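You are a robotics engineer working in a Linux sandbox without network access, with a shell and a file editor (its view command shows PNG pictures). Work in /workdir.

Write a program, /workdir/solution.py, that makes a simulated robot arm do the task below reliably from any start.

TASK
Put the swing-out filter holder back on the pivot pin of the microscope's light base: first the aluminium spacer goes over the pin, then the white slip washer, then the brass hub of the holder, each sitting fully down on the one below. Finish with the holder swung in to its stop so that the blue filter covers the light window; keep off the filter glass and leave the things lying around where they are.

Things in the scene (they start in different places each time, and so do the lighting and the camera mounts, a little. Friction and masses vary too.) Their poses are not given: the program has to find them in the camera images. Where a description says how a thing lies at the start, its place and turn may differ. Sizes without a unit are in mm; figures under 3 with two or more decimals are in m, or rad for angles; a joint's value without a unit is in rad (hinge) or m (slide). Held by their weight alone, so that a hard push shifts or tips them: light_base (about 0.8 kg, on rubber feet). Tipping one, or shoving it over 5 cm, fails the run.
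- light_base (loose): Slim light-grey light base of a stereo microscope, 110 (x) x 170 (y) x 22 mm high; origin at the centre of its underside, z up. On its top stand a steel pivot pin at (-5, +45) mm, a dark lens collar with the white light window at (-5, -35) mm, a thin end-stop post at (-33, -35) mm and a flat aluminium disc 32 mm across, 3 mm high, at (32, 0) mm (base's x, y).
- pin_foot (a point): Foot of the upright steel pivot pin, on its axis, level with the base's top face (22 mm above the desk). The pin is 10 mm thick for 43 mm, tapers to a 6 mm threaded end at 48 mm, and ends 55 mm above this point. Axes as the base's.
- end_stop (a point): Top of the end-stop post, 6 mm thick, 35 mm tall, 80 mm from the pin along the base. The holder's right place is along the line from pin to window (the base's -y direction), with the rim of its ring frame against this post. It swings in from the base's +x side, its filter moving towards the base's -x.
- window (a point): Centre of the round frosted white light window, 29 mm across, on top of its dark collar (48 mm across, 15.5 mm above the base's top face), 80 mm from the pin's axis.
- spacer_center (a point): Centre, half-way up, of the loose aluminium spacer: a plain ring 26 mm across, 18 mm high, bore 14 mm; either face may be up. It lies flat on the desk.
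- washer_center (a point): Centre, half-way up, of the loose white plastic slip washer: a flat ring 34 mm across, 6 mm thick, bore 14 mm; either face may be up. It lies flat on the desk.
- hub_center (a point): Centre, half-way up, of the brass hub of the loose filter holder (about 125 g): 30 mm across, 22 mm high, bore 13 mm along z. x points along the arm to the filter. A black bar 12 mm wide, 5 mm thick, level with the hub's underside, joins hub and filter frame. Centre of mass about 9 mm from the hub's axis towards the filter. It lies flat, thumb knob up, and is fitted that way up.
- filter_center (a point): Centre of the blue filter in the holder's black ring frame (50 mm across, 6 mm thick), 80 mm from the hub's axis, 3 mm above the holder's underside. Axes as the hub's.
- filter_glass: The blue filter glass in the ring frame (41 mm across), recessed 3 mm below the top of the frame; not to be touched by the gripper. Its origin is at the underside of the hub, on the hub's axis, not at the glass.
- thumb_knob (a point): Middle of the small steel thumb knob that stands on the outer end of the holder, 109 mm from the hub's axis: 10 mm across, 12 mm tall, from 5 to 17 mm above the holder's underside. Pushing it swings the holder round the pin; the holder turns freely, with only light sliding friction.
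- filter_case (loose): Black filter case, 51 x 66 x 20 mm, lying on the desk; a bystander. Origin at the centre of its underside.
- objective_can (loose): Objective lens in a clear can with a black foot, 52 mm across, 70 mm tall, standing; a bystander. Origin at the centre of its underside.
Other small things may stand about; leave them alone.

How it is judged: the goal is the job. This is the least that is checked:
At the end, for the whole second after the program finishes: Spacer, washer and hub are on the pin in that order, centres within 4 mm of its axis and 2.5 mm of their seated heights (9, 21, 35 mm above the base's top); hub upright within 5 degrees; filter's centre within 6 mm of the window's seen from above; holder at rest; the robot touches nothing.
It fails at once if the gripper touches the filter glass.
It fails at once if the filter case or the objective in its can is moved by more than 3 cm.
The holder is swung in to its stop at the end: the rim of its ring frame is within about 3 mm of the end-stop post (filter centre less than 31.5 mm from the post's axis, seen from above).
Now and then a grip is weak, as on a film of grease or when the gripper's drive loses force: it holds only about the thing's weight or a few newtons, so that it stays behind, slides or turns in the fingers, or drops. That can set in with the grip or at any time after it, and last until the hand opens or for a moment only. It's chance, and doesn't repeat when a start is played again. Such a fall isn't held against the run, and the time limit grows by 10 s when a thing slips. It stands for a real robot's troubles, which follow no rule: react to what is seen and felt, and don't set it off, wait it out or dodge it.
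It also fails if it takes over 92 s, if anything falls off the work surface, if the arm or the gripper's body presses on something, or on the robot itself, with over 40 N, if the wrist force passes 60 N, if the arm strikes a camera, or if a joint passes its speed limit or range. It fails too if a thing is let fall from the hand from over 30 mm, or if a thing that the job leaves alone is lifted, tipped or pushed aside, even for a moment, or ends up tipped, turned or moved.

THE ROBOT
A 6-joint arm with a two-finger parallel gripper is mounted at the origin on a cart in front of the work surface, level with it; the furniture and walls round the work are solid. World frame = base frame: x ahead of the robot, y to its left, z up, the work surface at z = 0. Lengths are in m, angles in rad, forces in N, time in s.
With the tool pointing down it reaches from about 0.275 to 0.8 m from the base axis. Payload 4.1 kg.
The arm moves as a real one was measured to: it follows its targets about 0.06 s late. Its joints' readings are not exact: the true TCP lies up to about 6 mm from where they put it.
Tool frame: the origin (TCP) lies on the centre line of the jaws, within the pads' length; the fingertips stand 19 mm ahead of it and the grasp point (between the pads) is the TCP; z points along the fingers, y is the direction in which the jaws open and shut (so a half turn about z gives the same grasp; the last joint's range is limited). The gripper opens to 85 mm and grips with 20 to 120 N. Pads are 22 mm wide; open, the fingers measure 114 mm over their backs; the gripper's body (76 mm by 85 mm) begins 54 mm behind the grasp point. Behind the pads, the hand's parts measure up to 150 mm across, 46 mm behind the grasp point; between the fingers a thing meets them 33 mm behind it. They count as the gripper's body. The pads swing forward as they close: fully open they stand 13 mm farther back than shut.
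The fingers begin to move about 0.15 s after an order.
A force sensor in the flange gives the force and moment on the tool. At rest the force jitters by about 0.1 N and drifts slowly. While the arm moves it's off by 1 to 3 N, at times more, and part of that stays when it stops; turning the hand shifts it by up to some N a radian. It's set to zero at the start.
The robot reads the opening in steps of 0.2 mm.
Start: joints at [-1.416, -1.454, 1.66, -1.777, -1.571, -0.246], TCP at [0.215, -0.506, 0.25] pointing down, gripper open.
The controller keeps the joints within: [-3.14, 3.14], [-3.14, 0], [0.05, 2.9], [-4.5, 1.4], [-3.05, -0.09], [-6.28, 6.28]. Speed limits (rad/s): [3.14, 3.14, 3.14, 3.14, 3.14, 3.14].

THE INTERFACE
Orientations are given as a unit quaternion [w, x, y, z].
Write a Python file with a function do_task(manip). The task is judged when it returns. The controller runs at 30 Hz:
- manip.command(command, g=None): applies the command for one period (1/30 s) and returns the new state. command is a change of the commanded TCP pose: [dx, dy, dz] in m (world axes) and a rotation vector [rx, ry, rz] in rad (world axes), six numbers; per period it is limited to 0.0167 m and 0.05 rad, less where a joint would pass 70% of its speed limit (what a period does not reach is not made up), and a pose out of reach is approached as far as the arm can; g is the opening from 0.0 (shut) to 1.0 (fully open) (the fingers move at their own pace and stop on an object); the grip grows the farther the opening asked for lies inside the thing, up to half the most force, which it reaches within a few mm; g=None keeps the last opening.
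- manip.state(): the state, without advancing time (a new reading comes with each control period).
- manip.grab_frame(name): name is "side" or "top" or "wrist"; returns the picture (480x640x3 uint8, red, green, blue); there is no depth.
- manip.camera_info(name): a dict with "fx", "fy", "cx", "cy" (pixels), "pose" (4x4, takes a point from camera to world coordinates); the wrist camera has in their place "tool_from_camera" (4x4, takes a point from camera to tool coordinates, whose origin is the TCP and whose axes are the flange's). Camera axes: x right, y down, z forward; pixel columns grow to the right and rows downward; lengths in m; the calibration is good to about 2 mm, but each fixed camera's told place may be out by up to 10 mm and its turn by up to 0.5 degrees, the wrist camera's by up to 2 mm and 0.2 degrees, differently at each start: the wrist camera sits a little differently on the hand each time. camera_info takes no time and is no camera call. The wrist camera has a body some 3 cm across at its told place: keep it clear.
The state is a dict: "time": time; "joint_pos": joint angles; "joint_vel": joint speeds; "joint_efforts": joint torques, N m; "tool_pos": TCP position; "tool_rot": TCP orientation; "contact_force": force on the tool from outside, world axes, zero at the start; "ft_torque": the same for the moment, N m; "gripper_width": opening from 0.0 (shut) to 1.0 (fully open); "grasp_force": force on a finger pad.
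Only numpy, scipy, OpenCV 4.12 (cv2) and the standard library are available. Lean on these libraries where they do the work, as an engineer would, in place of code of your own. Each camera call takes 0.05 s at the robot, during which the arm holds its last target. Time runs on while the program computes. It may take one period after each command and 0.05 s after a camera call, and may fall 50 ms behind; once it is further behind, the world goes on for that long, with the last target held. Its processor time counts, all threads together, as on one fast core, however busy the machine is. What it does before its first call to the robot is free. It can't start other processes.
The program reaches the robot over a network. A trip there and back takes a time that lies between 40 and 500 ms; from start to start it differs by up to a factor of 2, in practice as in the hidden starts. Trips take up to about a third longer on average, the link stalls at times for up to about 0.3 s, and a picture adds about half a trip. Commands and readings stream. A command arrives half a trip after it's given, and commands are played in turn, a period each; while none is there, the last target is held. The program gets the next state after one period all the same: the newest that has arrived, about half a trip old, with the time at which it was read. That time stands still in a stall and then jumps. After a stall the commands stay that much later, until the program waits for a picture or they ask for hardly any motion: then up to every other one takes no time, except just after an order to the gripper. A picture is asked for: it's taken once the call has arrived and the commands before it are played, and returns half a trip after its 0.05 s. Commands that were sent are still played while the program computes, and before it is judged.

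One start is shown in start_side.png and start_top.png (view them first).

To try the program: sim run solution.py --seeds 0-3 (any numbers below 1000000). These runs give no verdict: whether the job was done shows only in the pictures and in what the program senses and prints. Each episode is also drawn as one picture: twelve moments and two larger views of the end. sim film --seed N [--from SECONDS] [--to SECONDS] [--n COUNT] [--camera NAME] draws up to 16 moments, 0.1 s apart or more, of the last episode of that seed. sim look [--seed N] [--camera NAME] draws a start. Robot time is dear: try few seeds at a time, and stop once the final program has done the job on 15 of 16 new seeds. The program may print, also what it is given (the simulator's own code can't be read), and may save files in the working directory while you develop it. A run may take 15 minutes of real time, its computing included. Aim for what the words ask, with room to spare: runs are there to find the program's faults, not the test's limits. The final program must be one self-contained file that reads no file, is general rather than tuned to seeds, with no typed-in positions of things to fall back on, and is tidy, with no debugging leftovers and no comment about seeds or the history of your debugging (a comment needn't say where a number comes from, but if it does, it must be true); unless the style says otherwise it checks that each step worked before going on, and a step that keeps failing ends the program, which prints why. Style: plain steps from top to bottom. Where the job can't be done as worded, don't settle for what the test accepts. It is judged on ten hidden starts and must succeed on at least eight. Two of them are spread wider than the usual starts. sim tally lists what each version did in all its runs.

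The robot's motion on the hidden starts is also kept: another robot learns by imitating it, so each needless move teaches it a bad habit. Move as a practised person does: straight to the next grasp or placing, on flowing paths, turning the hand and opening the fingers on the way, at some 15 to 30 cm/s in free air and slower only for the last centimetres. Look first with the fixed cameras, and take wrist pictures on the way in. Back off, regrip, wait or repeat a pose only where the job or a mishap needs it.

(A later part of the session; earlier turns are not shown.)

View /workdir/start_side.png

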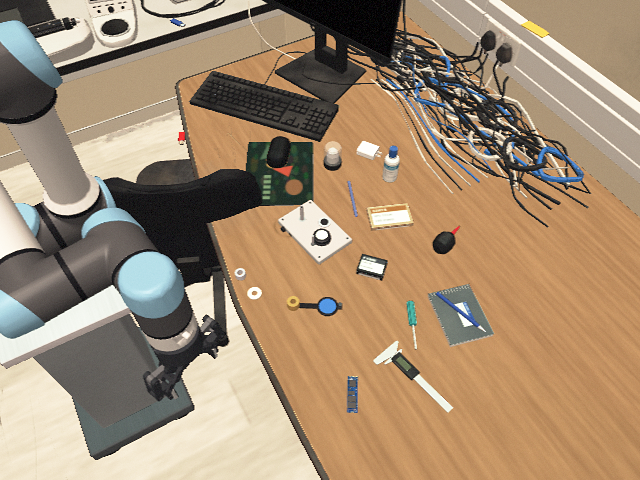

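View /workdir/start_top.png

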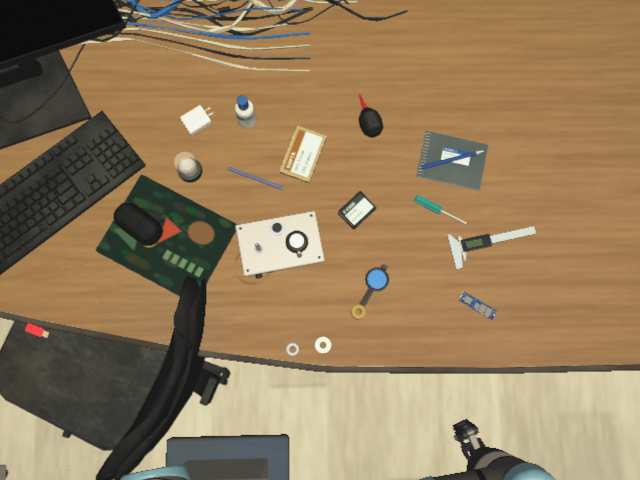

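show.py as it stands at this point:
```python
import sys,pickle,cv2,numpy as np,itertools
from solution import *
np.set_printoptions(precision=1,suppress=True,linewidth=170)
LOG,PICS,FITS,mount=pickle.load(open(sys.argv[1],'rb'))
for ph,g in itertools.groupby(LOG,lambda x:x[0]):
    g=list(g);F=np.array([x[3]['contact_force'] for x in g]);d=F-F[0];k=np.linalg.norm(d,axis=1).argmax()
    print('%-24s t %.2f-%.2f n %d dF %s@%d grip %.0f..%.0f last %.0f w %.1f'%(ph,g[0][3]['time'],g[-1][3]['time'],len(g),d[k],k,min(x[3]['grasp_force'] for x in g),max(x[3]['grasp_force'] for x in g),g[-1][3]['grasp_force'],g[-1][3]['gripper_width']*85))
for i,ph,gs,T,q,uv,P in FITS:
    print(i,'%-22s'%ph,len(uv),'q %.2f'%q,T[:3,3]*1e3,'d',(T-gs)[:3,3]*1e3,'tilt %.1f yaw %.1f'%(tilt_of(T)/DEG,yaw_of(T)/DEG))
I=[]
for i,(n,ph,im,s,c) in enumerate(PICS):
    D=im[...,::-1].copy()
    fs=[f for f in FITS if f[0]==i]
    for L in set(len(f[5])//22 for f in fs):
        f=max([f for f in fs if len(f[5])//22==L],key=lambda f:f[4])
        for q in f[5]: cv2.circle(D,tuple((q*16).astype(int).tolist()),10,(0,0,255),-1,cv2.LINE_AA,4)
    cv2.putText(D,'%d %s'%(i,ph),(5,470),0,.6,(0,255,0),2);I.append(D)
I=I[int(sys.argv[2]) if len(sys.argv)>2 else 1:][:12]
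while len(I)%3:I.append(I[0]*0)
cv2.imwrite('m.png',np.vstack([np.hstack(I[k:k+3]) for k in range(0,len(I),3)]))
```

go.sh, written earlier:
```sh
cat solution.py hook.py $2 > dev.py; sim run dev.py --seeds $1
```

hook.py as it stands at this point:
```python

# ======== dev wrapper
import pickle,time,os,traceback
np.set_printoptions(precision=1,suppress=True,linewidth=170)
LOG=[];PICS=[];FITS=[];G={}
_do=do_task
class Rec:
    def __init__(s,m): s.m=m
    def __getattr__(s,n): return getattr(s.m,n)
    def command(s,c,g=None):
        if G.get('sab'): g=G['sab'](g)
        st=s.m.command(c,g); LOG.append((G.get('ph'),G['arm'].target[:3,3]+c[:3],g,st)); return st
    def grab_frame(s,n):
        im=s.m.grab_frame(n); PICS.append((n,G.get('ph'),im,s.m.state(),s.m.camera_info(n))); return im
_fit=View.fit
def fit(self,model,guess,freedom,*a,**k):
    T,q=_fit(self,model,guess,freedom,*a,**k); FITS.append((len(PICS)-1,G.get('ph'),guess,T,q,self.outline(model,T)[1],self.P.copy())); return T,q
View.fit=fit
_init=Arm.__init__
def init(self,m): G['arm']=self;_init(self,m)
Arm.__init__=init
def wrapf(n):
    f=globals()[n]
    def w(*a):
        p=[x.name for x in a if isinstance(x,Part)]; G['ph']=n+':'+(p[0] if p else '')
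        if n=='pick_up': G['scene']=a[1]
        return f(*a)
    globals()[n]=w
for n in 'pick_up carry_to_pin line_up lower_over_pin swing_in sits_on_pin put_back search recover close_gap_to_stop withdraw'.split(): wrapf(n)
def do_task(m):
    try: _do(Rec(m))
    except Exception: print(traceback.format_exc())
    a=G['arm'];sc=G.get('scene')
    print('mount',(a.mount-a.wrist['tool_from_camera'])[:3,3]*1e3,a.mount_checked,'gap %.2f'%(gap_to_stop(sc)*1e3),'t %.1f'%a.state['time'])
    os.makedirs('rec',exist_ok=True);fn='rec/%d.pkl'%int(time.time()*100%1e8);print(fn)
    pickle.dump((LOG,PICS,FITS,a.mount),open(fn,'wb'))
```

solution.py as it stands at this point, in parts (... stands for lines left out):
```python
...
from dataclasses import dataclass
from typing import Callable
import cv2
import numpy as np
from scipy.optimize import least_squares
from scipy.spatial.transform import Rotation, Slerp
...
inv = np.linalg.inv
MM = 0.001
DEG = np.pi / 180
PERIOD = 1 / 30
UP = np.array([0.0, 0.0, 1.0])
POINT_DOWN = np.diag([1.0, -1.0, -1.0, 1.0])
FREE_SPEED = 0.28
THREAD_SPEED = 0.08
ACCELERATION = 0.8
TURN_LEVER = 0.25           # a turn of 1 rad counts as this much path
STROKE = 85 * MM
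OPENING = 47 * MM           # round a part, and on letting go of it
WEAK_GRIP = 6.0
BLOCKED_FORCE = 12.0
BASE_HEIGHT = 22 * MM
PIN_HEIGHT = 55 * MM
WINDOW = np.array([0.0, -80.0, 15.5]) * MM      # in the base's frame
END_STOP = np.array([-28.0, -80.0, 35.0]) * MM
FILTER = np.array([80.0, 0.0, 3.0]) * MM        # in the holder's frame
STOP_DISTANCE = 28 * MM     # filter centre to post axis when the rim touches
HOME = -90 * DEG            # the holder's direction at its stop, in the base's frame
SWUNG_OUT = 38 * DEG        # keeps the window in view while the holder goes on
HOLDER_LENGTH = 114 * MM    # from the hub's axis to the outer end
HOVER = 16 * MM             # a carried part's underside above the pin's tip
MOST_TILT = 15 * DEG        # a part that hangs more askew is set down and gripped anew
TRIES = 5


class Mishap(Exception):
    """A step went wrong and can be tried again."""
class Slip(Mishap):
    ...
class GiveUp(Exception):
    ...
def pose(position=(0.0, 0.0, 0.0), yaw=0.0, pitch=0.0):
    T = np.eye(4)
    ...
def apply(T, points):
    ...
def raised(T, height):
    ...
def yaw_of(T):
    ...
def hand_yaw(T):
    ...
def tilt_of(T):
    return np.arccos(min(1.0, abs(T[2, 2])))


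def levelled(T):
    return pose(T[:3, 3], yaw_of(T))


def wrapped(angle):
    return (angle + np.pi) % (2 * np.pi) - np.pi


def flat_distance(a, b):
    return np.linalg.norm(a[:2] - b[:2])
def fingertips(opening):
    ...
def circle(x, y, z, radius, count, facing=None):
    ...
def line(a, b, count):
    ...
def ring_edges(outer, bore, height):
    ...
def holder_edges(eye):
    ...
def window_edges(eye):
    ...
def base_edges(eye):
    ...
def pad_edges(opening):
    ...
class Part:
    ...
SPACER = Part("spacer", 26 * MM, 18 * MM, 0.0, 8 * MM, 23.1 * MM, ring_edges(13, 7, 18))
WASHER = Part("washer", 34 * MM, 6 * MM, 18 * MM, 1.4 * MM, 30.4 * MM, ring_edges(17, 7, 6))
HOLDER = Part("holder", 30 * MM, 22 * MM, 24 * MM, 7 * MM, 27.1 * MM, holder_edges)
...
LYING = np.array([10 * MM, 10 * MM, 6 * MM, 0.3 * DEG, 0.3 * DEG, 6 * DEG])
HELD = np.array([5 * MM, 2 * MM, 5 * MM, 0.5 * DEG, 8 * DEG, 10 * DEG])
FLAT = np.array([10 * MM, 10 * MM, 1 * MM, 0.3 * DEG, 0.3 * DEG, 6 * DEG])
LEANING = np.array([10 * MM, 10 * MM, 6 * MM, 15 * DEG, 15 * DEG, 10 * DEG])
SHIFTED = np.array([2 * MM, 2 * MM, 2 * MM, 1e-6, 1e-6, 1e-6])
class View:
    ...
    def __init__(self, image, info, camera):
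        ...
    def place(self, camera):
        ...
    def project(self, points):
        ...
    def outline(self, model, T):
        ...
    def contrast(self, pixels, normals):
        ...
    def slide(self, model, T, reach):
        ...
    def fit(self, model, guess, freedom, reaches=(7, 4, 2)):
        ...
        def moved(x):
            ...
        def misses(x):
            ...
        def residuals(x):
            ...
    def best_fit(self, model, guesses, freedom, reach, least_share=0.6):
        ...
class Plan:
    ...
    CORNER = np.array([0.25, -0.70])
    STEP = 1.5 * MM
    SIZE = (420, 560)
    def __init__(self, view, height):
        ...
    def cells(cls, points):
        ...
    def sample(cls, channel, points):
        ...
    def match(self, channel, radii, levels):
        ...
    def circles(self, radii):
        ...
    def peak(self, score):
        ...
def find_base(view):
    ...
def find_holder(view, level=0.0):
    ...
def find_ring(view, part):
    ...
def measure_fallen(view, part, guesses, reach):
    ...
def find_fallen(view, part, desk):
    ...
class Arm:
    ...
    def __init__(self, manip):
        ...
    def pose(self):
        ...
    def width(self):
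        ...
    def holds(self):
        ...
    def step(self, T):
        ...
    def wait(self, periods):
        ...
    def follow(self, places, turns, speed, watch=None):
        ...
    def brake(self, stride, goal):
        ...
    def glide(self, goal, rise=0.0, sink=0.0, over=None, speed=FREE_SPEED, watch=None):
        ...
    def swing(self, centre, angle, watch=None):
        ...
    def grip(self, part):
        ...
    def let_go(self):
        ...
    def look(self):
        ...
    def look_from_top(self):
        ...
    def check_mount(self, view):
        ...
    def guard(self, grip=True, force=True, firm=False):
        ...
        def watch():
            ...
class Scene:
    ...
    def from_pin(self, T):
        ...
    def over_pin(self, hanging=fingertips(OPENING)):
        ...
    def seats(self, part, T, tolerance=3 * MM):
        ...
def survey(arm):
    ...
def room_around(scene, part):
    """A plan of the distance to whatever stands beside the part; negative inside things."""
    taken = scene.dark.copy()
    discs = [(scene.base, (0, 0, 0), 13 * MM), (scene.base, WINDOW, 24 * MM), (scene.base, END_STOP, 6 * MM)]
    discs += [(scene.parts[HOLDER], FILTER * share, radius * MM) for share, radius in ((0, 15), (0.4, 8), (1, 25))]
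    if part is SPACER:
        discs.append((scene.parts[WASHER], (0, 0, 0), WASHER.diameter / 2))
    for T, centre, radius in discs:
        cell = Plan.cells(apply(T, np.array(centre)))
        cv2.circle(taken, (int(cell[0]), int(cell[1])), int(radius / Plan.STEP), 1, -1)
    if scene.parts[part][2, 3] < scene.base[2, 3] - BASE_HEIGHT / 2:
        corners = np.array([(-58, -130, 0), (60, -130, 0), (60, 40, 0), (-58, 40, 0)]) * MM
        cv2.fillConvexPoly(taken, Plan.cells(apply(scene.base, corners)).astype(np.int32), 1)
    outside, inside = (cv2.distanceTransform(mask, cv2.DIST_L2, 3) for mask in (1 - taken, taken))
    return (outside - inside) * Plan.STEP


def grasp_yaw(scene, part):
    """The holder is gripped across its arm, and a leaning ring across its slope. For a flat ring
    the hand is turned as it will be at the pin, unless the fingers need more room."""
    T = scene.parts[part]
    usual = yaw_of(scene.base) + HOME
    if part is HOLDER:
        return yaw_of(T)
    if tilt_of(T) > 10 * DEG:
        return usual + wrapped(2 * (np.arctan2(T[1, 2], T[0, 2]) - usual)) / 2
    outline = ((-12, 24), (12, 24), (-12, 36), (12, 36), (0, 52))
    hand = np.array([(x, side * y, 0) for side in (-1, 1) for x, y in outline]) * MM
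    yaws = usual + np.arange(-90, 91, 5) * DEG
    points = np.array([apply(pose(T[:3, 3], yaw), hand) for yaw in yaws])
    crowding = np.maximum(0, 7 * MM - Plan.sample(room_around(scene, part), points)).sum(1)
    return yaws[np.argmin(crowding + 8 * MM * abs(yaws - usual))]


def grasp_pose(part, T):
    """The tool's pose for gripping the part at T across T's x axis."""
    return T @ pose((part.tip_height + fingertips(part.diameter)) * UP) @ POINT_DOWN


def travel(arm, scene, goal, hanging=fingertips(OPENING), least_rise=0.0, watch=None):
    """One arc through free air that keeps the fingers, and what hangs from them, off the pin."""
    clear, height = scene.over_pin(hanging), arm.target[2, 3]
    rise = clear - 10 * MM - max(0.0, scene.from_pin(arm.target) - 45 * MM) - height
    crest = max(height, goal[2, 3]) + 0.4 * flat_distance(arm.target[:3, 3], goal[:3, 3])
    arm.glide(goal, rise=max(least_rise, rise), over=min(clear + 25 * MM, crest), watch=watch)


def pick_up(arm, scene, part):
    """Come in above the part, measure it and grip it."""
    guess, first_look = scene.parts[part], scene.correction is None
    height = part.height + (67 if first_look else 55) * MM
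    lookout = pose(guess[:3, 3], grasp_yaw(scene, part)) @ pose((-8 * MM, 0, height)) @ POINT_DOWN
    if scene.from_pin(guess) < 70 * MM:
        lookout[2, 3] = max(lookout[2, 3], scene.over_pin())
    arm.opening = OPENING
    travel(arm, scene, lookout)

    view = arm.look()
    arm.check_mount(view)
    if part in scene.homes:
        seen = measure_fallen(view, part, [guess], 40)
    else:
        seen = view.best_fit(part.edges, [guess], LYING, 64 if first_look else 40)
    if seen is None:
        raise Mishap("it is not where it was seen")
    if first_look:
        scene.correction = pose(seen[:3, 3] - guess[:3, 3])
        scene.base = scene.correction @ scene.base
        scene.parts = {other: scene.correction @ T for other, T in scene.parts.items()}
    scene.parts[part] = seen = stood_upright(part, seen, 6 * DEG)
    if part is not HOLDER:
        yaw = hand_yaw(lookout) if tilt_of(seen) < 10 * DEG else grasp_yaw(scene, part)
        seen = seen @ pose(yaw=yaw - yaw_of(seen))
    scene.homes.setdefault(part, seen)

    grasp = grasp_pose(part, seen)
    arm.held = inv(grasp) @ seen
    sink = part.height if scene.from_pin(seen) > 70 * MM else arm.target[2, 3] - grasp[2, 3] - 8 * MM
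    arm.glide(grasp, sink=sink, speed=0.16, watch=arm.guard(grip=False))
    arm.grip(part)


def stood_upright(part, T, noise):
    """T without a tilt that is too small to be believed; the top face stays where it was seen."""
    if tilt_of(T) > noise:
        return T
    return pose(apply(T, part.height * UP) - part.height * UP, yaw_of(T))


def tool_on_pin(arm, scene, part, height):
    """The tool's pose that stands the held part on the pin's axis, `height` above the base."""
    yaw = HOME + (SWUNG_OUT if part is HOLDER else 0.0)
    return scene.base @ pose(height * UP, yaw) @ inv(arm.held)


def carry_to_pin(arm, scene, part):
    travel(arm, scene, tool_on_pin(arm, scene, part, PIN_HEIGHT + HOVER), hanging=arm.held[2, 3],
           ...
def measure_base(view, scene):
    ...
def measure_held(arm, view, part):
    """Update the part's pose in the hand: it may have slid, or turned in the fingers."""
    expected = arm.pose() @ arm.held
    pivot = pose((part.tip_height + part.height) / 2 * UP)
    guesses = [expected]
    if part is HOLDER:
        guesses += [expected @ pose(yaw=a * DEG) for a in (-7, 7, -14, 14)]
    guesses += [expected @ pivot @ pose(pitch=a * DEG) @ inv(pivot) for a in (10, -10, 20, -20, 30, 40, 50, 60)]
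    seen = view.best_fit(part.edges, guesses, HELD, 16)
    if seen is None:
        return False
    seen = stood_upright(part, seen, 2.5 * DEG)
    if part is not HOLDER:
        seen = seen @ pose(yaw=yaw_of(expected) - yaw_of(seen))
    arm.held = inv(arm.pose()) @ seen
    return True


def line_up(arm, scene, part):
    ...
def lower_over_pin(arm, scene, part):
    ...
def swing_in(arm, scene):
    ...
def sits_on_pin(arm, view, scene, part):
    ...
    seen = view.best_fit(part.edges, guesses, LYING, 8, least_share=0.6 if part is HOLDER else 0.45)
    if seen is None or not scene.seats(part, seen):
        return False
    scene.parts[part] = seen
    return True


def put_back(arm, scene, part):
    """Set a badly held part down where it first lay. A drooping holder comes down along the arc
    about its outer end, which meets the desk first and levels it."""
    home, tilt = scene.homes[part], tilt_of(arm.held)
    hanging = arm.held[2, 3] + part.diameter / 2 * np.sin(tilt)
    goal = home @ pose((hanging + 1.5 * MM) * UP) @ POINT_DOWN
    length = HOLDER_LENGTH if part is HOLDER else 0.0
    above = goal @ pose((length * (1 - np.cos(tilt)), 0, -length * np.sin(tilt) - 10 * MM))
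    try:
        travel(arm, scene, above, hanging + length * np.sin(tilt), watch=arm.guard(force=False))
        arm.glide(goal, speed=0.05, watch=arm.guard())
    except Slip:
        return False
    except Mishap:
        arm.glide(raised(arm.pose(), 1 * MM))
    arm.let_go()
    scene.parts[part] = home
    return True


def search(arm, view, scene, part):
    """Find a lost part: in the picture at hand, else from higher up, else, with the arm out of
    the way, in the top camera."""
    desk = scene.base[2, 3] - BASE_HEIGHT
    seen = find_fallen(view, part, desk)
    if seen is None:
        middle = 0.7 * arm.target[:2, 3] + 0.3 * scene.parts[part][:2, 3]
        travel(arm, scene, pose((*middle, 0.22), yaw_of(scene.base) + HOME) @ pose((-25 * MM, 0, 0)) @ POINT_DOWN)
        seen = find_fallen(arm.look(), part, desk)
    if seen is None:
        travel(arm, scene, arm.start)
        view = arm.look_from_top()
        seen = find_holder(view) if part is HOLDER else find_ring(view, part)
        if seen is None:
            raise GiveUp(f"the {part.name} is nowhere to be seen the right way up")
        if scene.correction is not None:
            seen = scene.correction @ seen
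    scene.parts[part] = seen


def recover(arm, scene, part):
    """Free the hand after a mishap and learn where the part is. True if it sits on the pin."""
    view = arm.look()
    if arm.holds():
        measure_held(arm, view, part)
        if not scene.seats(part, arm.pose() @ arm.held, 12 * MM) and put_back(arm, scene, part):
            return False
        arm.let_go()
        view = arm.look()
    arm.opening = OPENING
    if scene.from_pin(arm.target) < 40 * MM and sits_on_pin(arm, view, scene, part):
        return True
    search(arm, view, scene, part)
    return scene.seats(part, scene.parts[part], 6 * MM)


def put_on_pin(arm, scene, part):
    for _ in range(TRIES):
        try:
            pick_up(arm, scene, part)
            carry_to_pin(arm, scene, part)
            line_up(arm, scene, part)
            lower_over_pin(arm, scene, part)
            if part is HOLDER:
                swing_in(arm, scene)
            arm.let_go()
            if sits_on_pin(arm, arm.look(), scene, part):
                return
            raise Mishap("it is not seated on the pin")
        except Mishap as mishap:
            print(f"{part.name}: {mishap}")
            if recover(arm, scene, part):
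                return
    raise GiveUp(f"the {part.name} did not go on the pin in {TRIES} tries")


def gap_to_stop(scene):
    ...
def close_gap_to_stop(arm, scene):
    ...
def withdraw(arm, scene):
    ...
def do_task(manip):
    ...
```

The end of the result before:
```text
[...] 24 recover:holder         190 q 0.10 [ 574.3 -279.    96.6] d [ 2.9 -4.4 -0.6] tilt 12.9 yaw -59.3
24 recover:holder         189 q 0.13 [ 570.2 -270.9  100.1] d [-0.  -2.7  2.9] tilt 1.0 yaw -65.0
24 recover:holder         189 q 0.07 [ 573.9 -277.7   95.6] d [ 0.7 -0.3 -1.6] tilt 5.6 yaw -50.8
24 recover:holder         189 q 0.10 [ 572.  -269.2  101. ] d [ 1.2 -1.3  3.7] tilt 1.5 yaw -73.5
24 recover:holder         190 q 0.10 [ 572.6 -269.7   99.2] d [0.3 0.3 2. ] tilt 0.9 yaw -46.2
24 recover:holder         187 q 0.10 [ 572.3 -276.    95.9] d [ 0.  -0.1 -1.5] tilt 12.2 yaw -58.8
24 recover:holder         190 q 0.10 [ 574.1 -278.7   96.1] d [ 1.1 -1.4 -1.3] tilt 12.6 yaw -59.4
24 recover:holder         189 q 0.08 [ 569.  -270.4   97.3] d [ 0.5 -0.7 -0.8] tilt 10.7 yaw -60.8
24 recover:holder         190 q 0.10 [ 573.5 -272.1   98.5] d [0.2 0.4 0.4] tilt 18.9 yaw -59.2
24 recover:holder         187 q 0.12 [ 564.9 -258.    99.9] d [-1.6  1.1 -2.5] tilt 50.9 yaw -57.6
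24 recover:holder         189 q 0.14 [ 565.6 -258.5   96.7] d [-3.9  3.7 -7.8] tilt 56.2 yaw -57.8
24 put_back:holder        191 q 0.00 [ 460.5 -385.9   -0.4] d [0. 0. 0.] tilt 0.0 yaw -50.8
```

```bash
cd /workdir; sim film --seed 6 --from 16.2 --to 24.7 --n 16 --camera wrist
```

```text
picture: /workdir/pics/part_0_6.png
```

View /workdir/pics/part_0_6.png

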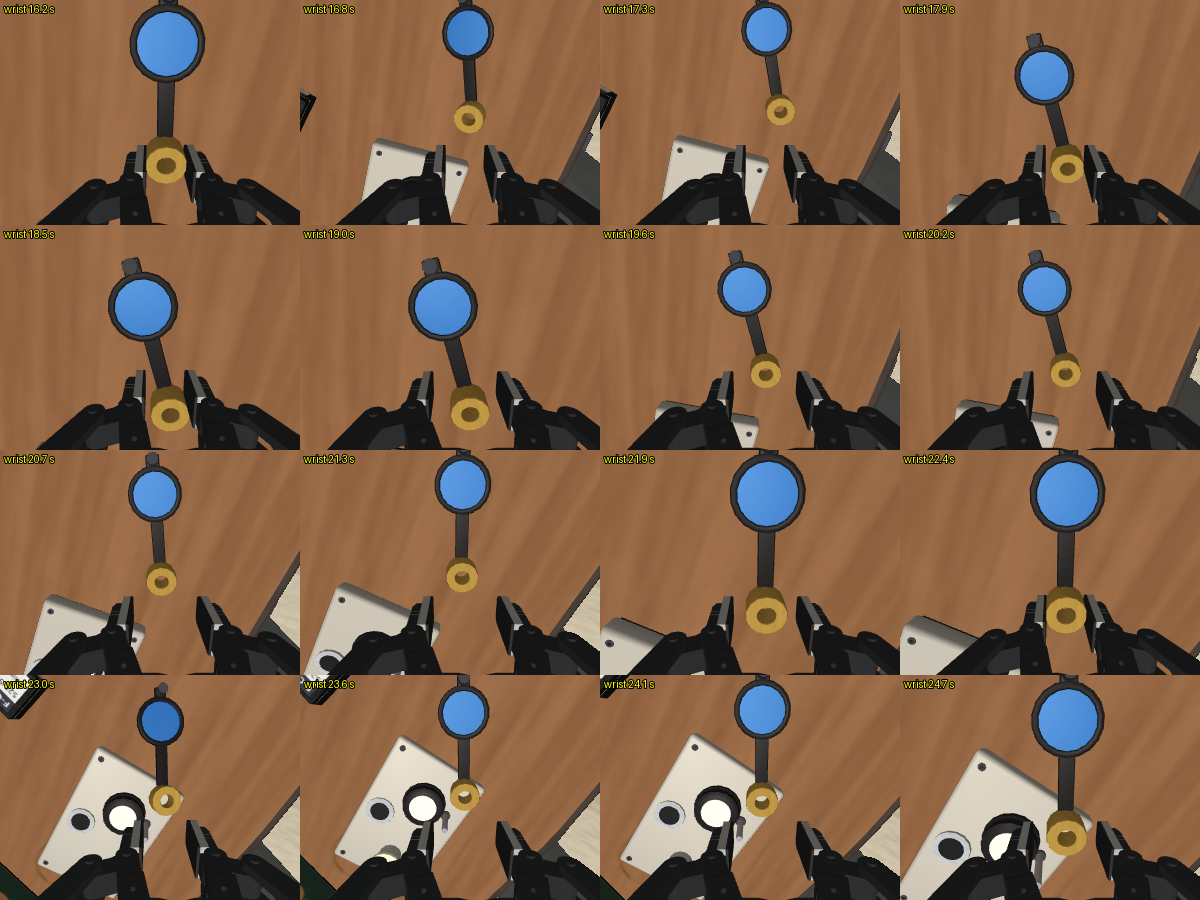

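```bash
cd /workdir; python3 - <<'E'
import pickle
from solution import *
L,P,F,m=pickle.load(open('rec/21548627.pkl','rb'))
n,ph,im,s,c=P[8];T=pose(s['tool_pos']);T[:3,:3]=Rotation.from_quat(s['tool_rot'],scalar_first=True).as_matrix()
v=View(im,c,T@m);H=[f[3] for f in F if f[0]==8][0]
p,uv,nn=v.outline(lambda e:circle(0,0,22,14.3,128),H);k=np.arange(-3,3,.1)
d=k[v.contrast(uv[:,None]+nn[:,None]*k[:,None],nn).argmax(1)];print(np.abs(np.fft.rfft(d))[10:19].round())
s=open('solution.py').read()
def rep(a,b):
    global s
    assert s.count(a)==1,(s.count(a),a); s=s.replace(a,b)
def between(a,b,new):
    global s
    i=s.index(a);j=s.index(b,i);s=s[:i]+new+s[j:]
between("    discs = [(scene.base, (0, 0, 0)","    for T, centre, radius in discs","""    discs = [(scene.base, (0, 0, 0), 15 * MM), (scene.base, WINDOW, 24 * MM), (scene.base, END_STOP, 6 * MM)]
    if part is not HOLDER:
        discs += [(scene.parts[HOLDER], FILTER * share, r * MM) for share, r in ((0, 15), (0.4, 8), (1, 25))]
    if part is SPACER:
        discs.append((scene.parts[WASHER], (0, 0, 0), WASHER.diameter / 2))
""")
between("def grasp_yaw","def grasp_pose",'''def grasp_yaw(scene, part):
    """The hand's turn for the grasp: across the holder's arm, or for a ring as it will be at the
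    pin, unless the fingers need more room. A leaning ring is gripped across its slope."""
    T = scene.parts[part]
    if part is HOLDER:
        usual, offsets = yaw_of(T), np.arange(-3, 4) * HUB_FACET
    else:
        usual, offsets = yaw_of(scene.base) + HOME, np.arange(-90, 91, 5) * DEG
        if tilt_of(T) > 10 * DEG:
            return usual + wrapped(2 * (np.arctan2(T[1, 2], T[0, 2]) - usual)) / 2
    outline = ((-12, 24), (12, 24), (-12, 31), (12, 31), (0, 38), (0, 52))
    hand = np.array([(x, side * y, 0) for side in (-1, 1) for x, y in outline]) * MM
    points = np.array([apply(pose(T[:3, 3], usual + offset), hand) for offset in offsets])
    weights = np.where(abs(hand[:, 1]) < 45 * MM, 1.0, 0.4)
    crowding = np.maximum(0, 7 * MM - Plan.sample(room_around(scene, part), points)) @ weights
    return usual + offsets[np.argmin(crowding + 5 * MM * abs(offsets))]


''')
rep("HOVER = 16","HUB_FACET = 360 / 14 * DEG  # gripped between two facets, the hub would twist\nHOVER = 16")
between("def travel(","def stood_upright",'''def travel(arm, scene, goal, hanging=fingertips(OPENING), least_rise=0.0, watch=None):
    """One arc through free air that keeps the fingers, and what hangs from them, off pin and post."""
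    here = arm.target[:3, 3]
    tops = apply(scene.base, np.array([PIN_HEIGHT * UP, END_STOP]))
    lowest = max(top[2] - 6 * MM - max(0.0, flat_distance(here, top) - 45 * MM) for top in tops)
    crest = max(here[2], goal[2, 3]) + 0.4 * flat_distance(here, goal[:3, 3])
    arm.glide(goal, rise=max(least_rise, lowest + hanging - here[2]),
              over=min(scene.over_pin(hanging) + 25 * MM, crest), watch=watch)


def look_at(arm, scene, part):
    """Come in above the part, with the fingers opening and the hand turning, and measure it."""
    guess, first_look = scene.parts[part], scene.correction is None
    yaw = yaw_of(guess) if part is HOLDER else grasp_yaw(scene, part)
    height = part.height + (67 if first_look else 55) * MM
    lookout = pose(guess[:3, 3], yaw) @ pose((-8 * MM, 0, height)) @ POINT_DOWN
    if scene.from_pin(guess) < 70 * MM:
        lookout[2, 3] = max(lookout[2, 3], scene.over_pin())
    arm.opening = OPENING
    travel(arm, scene, lookout)

    view = arm.look()
    arm.check_mount(view)
    if part in scene.homes:
        seen = measure_fallen(view, part, [guess], 40)
    else:
        seen = view.best_fit(part.edges, [guess], LYING, 64 if first_look else 40)
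    if seen is None:
        raise Mishap("it is not where it was seen")
    if first_look:
        scene.correction = pose(seen[:3, 3] - guess[:3, 3])
        scene.base = scene.correction @ scene.base
        scene.parts = {other: scene.correction @ T for other, T in scene.parts.items()}
    seen = stood_upright(part, seen, 6 * DEG)
    scene.parts[part] = seen if part is HOLDER else turned_to(seen, yaw)
    scene.homes.setdefault(part, scene.parts[part])


def take(arm, scene, part):
    """Go down round the measured part and grip it."""
    seen = scene.parts[part]
    keep_turn = part is not HOLDER and tilt_of(seen) < 10 * DEG
    across = seen if keep_turn else turned_to(seen, grasp_yaw(scene, part))
    grasp = grasp_pose(part, across)
    arm.held = inv(grasp) @ (seen if part is HOLDER else across)
    sink = part.height
    if seen is not scene.homes[part] or scene.from_pin(seen) < 70 * MM:
        sink = arm.target[2, 3] - grasp[2, 3] - 12 * MM
    arm.glide(grasp, sink=sink, speed=0.16, watch=arm.guard(grip=False))
    arm.grip(part)


''')
rep('''def wrapped(''','''def turned_to(T, yaw):
    """T, turned about its own axis."""
    return T @ pose(yaw=yaw - yaw_of(T))


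def wrapped(''')
rep("seen = seen @ pose(yaw=yaw_of(expected) - yaw_of(seen))","seen = turned_to(seen, yaw_of(expected))")
rep('''    goal = home @ pose((hanging + 1.5 * MM) * UP) @ POINT_DOWN
    length = HOLDER_LENGTH if part is HOLDER else 0.0
    above = goal @ pose((length * (1 - np.cos(tilt)), 0, -length * np.sin(tilt) - 10 * MM))
''','''    hand = pose((hanging + 1.5 * MM) * UP, -askew(arm)) @ POINT_DOWN
    length = HOLDER_LENGTH if part is HOLDER else 0.0
    above = home @ pose((length * (1 - np.cos(tilt)), 0, length * np.sin(tilt) + 10 * MM)) @ hand
''')
rep("arm.glide(goal, speed=0.05, watch=arm.guard())","arm.glide(home @ hand, speed=0.05, watch=arm.guard())")
rep('''def put_back(''','''def askew(arm):
    """The held part's turn from the hand, seen from above."""
    return yaw_of(POINT_DOWN @ arm.held)


def put_back(''')
rep('''    if arm.holds():
        measure_held(arm, view, part)
        if not''','''    desk = scene.base[2, 3] - BASE_HEIGHT
    if arm.holds() and (measure_held(arm, view, part) or find_fallen(view, part, desk) is None):
        if not''')
rep('''            pick_up(arm, scene, part)
''','''            look_at(arm, scene, part)
            take(arm, scene, part)
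            if abs(askew(arm)) > 1.5 * HUB_FACET:
                print(f"{part.name}: no room to grip it squarely, so it is moved first")
                put_back(arm, scene, part)
                continue
''')
rep("TRIES = 5","TRIES = 6")
open('solution.py','w').write(s)
h=open('hook.py').read()
h=h.replace("'pick_up carry","'look_at take carry").replace("n=='pick_up'","n=='look_at'").replace("except Exception:","except BaseException:")
open('hook.py','w').write(h)
E
sed -i 's/1.95,400/1.8,400/' sab.py
rm -f m.png; ls rec > before; sh go.sh 6 sab.py sab2.py;  f=$(ls rec | grep -vxFf before) && python3 show.py rec/$f 7| grep 'holder\|gap\|swing' | grep -v ' 176 q\|^line_up\|^sits\|^withd'
```

```text
[13.  5.  6.  6. 13. 12. 10.  7.  8.]
seed 6: ran (38.34 s, 0.72 s of it while the program computed)
  peaks (forces smoothed over 0.04 s; joint_speed as a share of its limit): {'wrist_N': 4.58, 'joint_speed': 0.35}
  printed:
    SAB holder ('carry_to_pin', 0.2, 1.8, 400) 16.3
    holder: the grip has gone weak
    SAB holder ('carry_to_pin', 0.3, 5, 5) 20.0
    holder: the grip has gone weak
    SAB holder ('swing_in', 0, 6, 400) 30.6
    holder: 49.7 mm short of its stop
    Done: spacer, washer and holder are on the pin, the holder at its stop.
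    mount [-1.1 -0.4  1. ] True gap 0.90 t 36.8
    rec/21613761.pkl
seed 6 drawn, picture: /workdir/pics/film_12_6.png
1 run
look_at:holder           t 13.18-14.59 n 46 dF [0.8 3.9 0.1]@13 grip 0..0 last 0 w 47.0
take:holder              t 15.03-16.02 n 31 dF [-0.4  0.4  2.8]@30 grip 0..25 last 25 w 27.9
carry_to_pin:holder      t 16.07-16.69 n 20 dF [ 0.2 -0.6 -4.6]@12 grip 0..32 last 0 w 28.9
recover:holder           t 16.73-16.77 n 2 dF [-0.4  0.1 -0.4]@1 grip 0..0 last 0 w 28.9
look_at:holder           t 17.28-18.05 n 24 dF [0.5 0.1 1.4]@14 grip 0..0 last 0 w 47.0
take:holder              t 18.34-19.51 n 36 dF [-0.3  0.6  3.6]@35 grip 0..25 last 25 w 27.9
carry_to_pin:holder      t 19.54-20.44 n 28 dF [-2.2 -6.2 -4.1]@26 grip 0..32 last 0 w 32.1
recover:holder           t 20.48-20.51 n 2 dF [-0.9  0.7  0.2]@1 grip 0..0 last 0 w 32.1
search:holder            t 20.84-24.21 n 98 dF [ 3.2  0.1 -0.5]@48 grip 0..0 last 0 w 47.0
look_at:holder           t 24.38-26.49 n 64 dF [-6.3 -1.9  2.8]@54 grip 0..0 last 0 w 47.0
take:holder              t 26.72-27.76 n 32 dF [-0.4  0.1 -1.4]@20 grip 0..29 last 29 w 27.7
carry_to_pin:holder      t 27.78-29.59 n 55 dF [ 3.3  2.1 -3.3]@47 grip 32..32 last 32 w 27.7
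lower_over_pin:holder    t 29.84-30.61 n 24 dF [-0.6  0.1 -1.2]@23 grip 32..32 last 32 w 27.7
swing_in:                t 30.64-32.14 n 46 dF [ 2.4 -1.1  2.2]@37 grip 0..32 last 0 w 37.8
close_gap_to_stop:       t 32.55-34.32 n 54 dF [-2.4  1.1  5. ]@51 grip 0..32 last 32 w 27.7
swing_in:                t 34.50-36.00 n 46 dF [ 2.1 -1.4 -2.3]@43 grip 0..32 last 0 w 38.5
7 look_at:holder         189 q 0.97 [ 502.6 -378.6    0.8] d [-0.8 -0.5  0.1] tilt 0.1 yaw -80.6
8 recover:holder         190 q 0.17 [ 514.6 -338.2   77.5] d [-0.6 -0.2  0.6] tilt 0.5 yaw -75.7
8 recover:holder         189 q 0.15 [ 514.5 -338.1   77. ] d [-0.2  0.   0.1] tilt 0.0 yaw -83.8
8 recover:holder         189 q 0.11 [ 513.  -337.2   74.7] d [ 0.4  0.1 -2.2] tilt 2.4 yaw -69.2
8 recover:holder         190 q 0.15 [ 513.2 -337.5   73.9] d [-0.9  0.8 -3. ] tilt 3.5 yaw -89.4
8 recover:holder         190 q 0.11 [ 512.4 -335.6   73.1] d [-0.1  1.6 -3.8] tilt 0.4 yaw -63.8
8 recover:holder         189 q 0.15 [ 512.2 -336.    70.6] d [-0.6  2.1 -6.5] tilt 3.8 yaw -76.5
8 recover:holder         190 q 0.11 [ 514.  -334.2   77.2] d [-0.1 -0.   0.1] tilt 13.1 yaw -77.5
8 recover:holder         181 q 0.13 [ 514.3 -338.8   77.4] d [ 0.1 -1.2 -0.4] tilt 20.4 yaw -76.1
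8 recover:holder         190 q 0.13 [ 514.8 -337.1   77.9] d [-0.1  0.8  0.1] tilt 20.5 yaw -77.3
8 recover:holder         181 q 0.15 [ 512.1 -328.2   81.6] d [-0.6 -0.6  1.3] tilt 40.3 yaw -75.9
8 recover:holder         188 q 0.12 [ 511.2 -328.    80.8] d [-0.2  0.6 -1.2] tilt 51.6 yaw -77.0
8 recover:holder         189 q 0.15 [ 511.7 -327.6   85.6] d [-0.7 -1.5  1.5] tilt 58.9 yaw -75.8
8 recover:holder         189 q 0.97 [ 496.9 -354.     1.8] d [-0.6 -0.5  0.4] tilt 0.5 yaw -68.8
8 search:holder          189 q 0.97 [ 496.9 -354.     1.8] d [-0.6 -0.5  0.4] tilt 0.5 yaw -68.8
9 look_at:holder         189 q 0.43 [ 496.5 -355.2    1.7] d [-0.7 -0.4 -0.1] tilt 0.2 yaw -68.4
9 look_at:holder         189 q 0.45 [ 495.3 -355.7    1.5] d [-1.9 -0.9 -0.3] tilt 4.8 yaw -67.6
9 look_at:holder         187 q 0.60 [ 485.8 -354.5   -3.3] d [ 1.9 -2.1 -5. ] tilt 9.8 yaw -65.5
9 look_at:holder         189 q 0.43 [ 503.3 -353.    -2. ] d [ 6.1  1.8 -3.8] tilt 8.4 yaw -74.1
9 look_at:holder         190 q 0.29 [ 495.8 -358.9   -0. ] d [-1.7  2.6 -1.8] tilt 15.7 yaw -67.0
9 look_at:holder         189 q 0.97 [ 487.4 -359.5    0.9] d [-8.6 -3.3 -0.8] tilt 0.3 yaw -61.2
13 look_at:holder         189 q 0.97 [ 493.5 -403.9    1. ] d [-0.1 -0.3  0.3] tilt 0.1 yaw -10.2
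14 line_up:holder         189 q 0.94 [ 549.  -168.1   93.9] d [ 0.1  0.  -0.3] tilt 0.4 yaw -55.4
15 sits_on_pin:holder     190 q 0.66 [ 549.  -168.4   47.7] d [-0.  -0.4  0.4] tilt 0.3 yaw -92.1
15 sits_on_pin:holder     190 q 0.66 [ 549.  -168.4   47.7] d [-0.  -0.4  0.4] tilt 0.3 yaw -92.1
15 sits_on_pin:holder     189 q 0.51 [ 549.  -167.8   47.2] d [-0.   0.2 -0.2] tilt 0.3 yaw -87.1
15 sits_on_pin:holder     190 q 0.48 [ 549.  -167.8   47.1] d [-0.   0.2 -0.2] tilt 0.2 yaw -81.2
15 sits_on_pin:holder     189 q 0.49 [ 549.  -167.5   46.9] d [-0.   0.5 -0.5] tilt 0.6 yaw -72.6
15 sits_on_pin:holder     189 q 0.50 [ 549.1 -168.4   47.9] d [ 0.1 -0.4  0.5] tilt 0.2 yaw -65.3
15 sits_on_pin:holder     190 q 0.71 [ 549.  -167.8   47.1] d [-0.1  0.2 -0.3] tilt 0.2 yaw -56.4
15 sits_on_pin:holder     189 q 0.57 [ 549.  -167.6   46.9] d [-0.   0.4 -0.4] tilt 0.5 yaw -52.2
15 sits_on_pin:holder     190 q 0.47 [ 549.1 -167.8   47.2] d [ 0.   0.2 -0.2] tilt 0.3 yaw -45.2
15 sits_on_pin:holder     189 q 0.47 [ 549.1 -167.9   47.3] d [ 0.   0.1 -0.1] tilt 0.2 yaw -37.9
15 sits_on_pin:holder     189 q 0.51 [ 549.  -167.3   46.6] d [-0.1  0.7 -0.8] tilt 0.6 yaw -29.1
15 sits_on_pin:holder     190 q 0.51 [ 549.  -167.9   47.2] d [-0.   0.1 -0.1] tilt 0.2 yaw -24.4
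16 close_gap_to_stop:     189 q 0.90 [ 549.1 -167.8   47. ] d [ 0.1  0.  -0.2] tilt 0.3 yaw -56.3
17 sits_on_pin:holder     190 q 0.91 [ 549.2 -167.9   47.1] d [-0.4  0.1 -0.3] tilt 0.1 yaw -92.8
```

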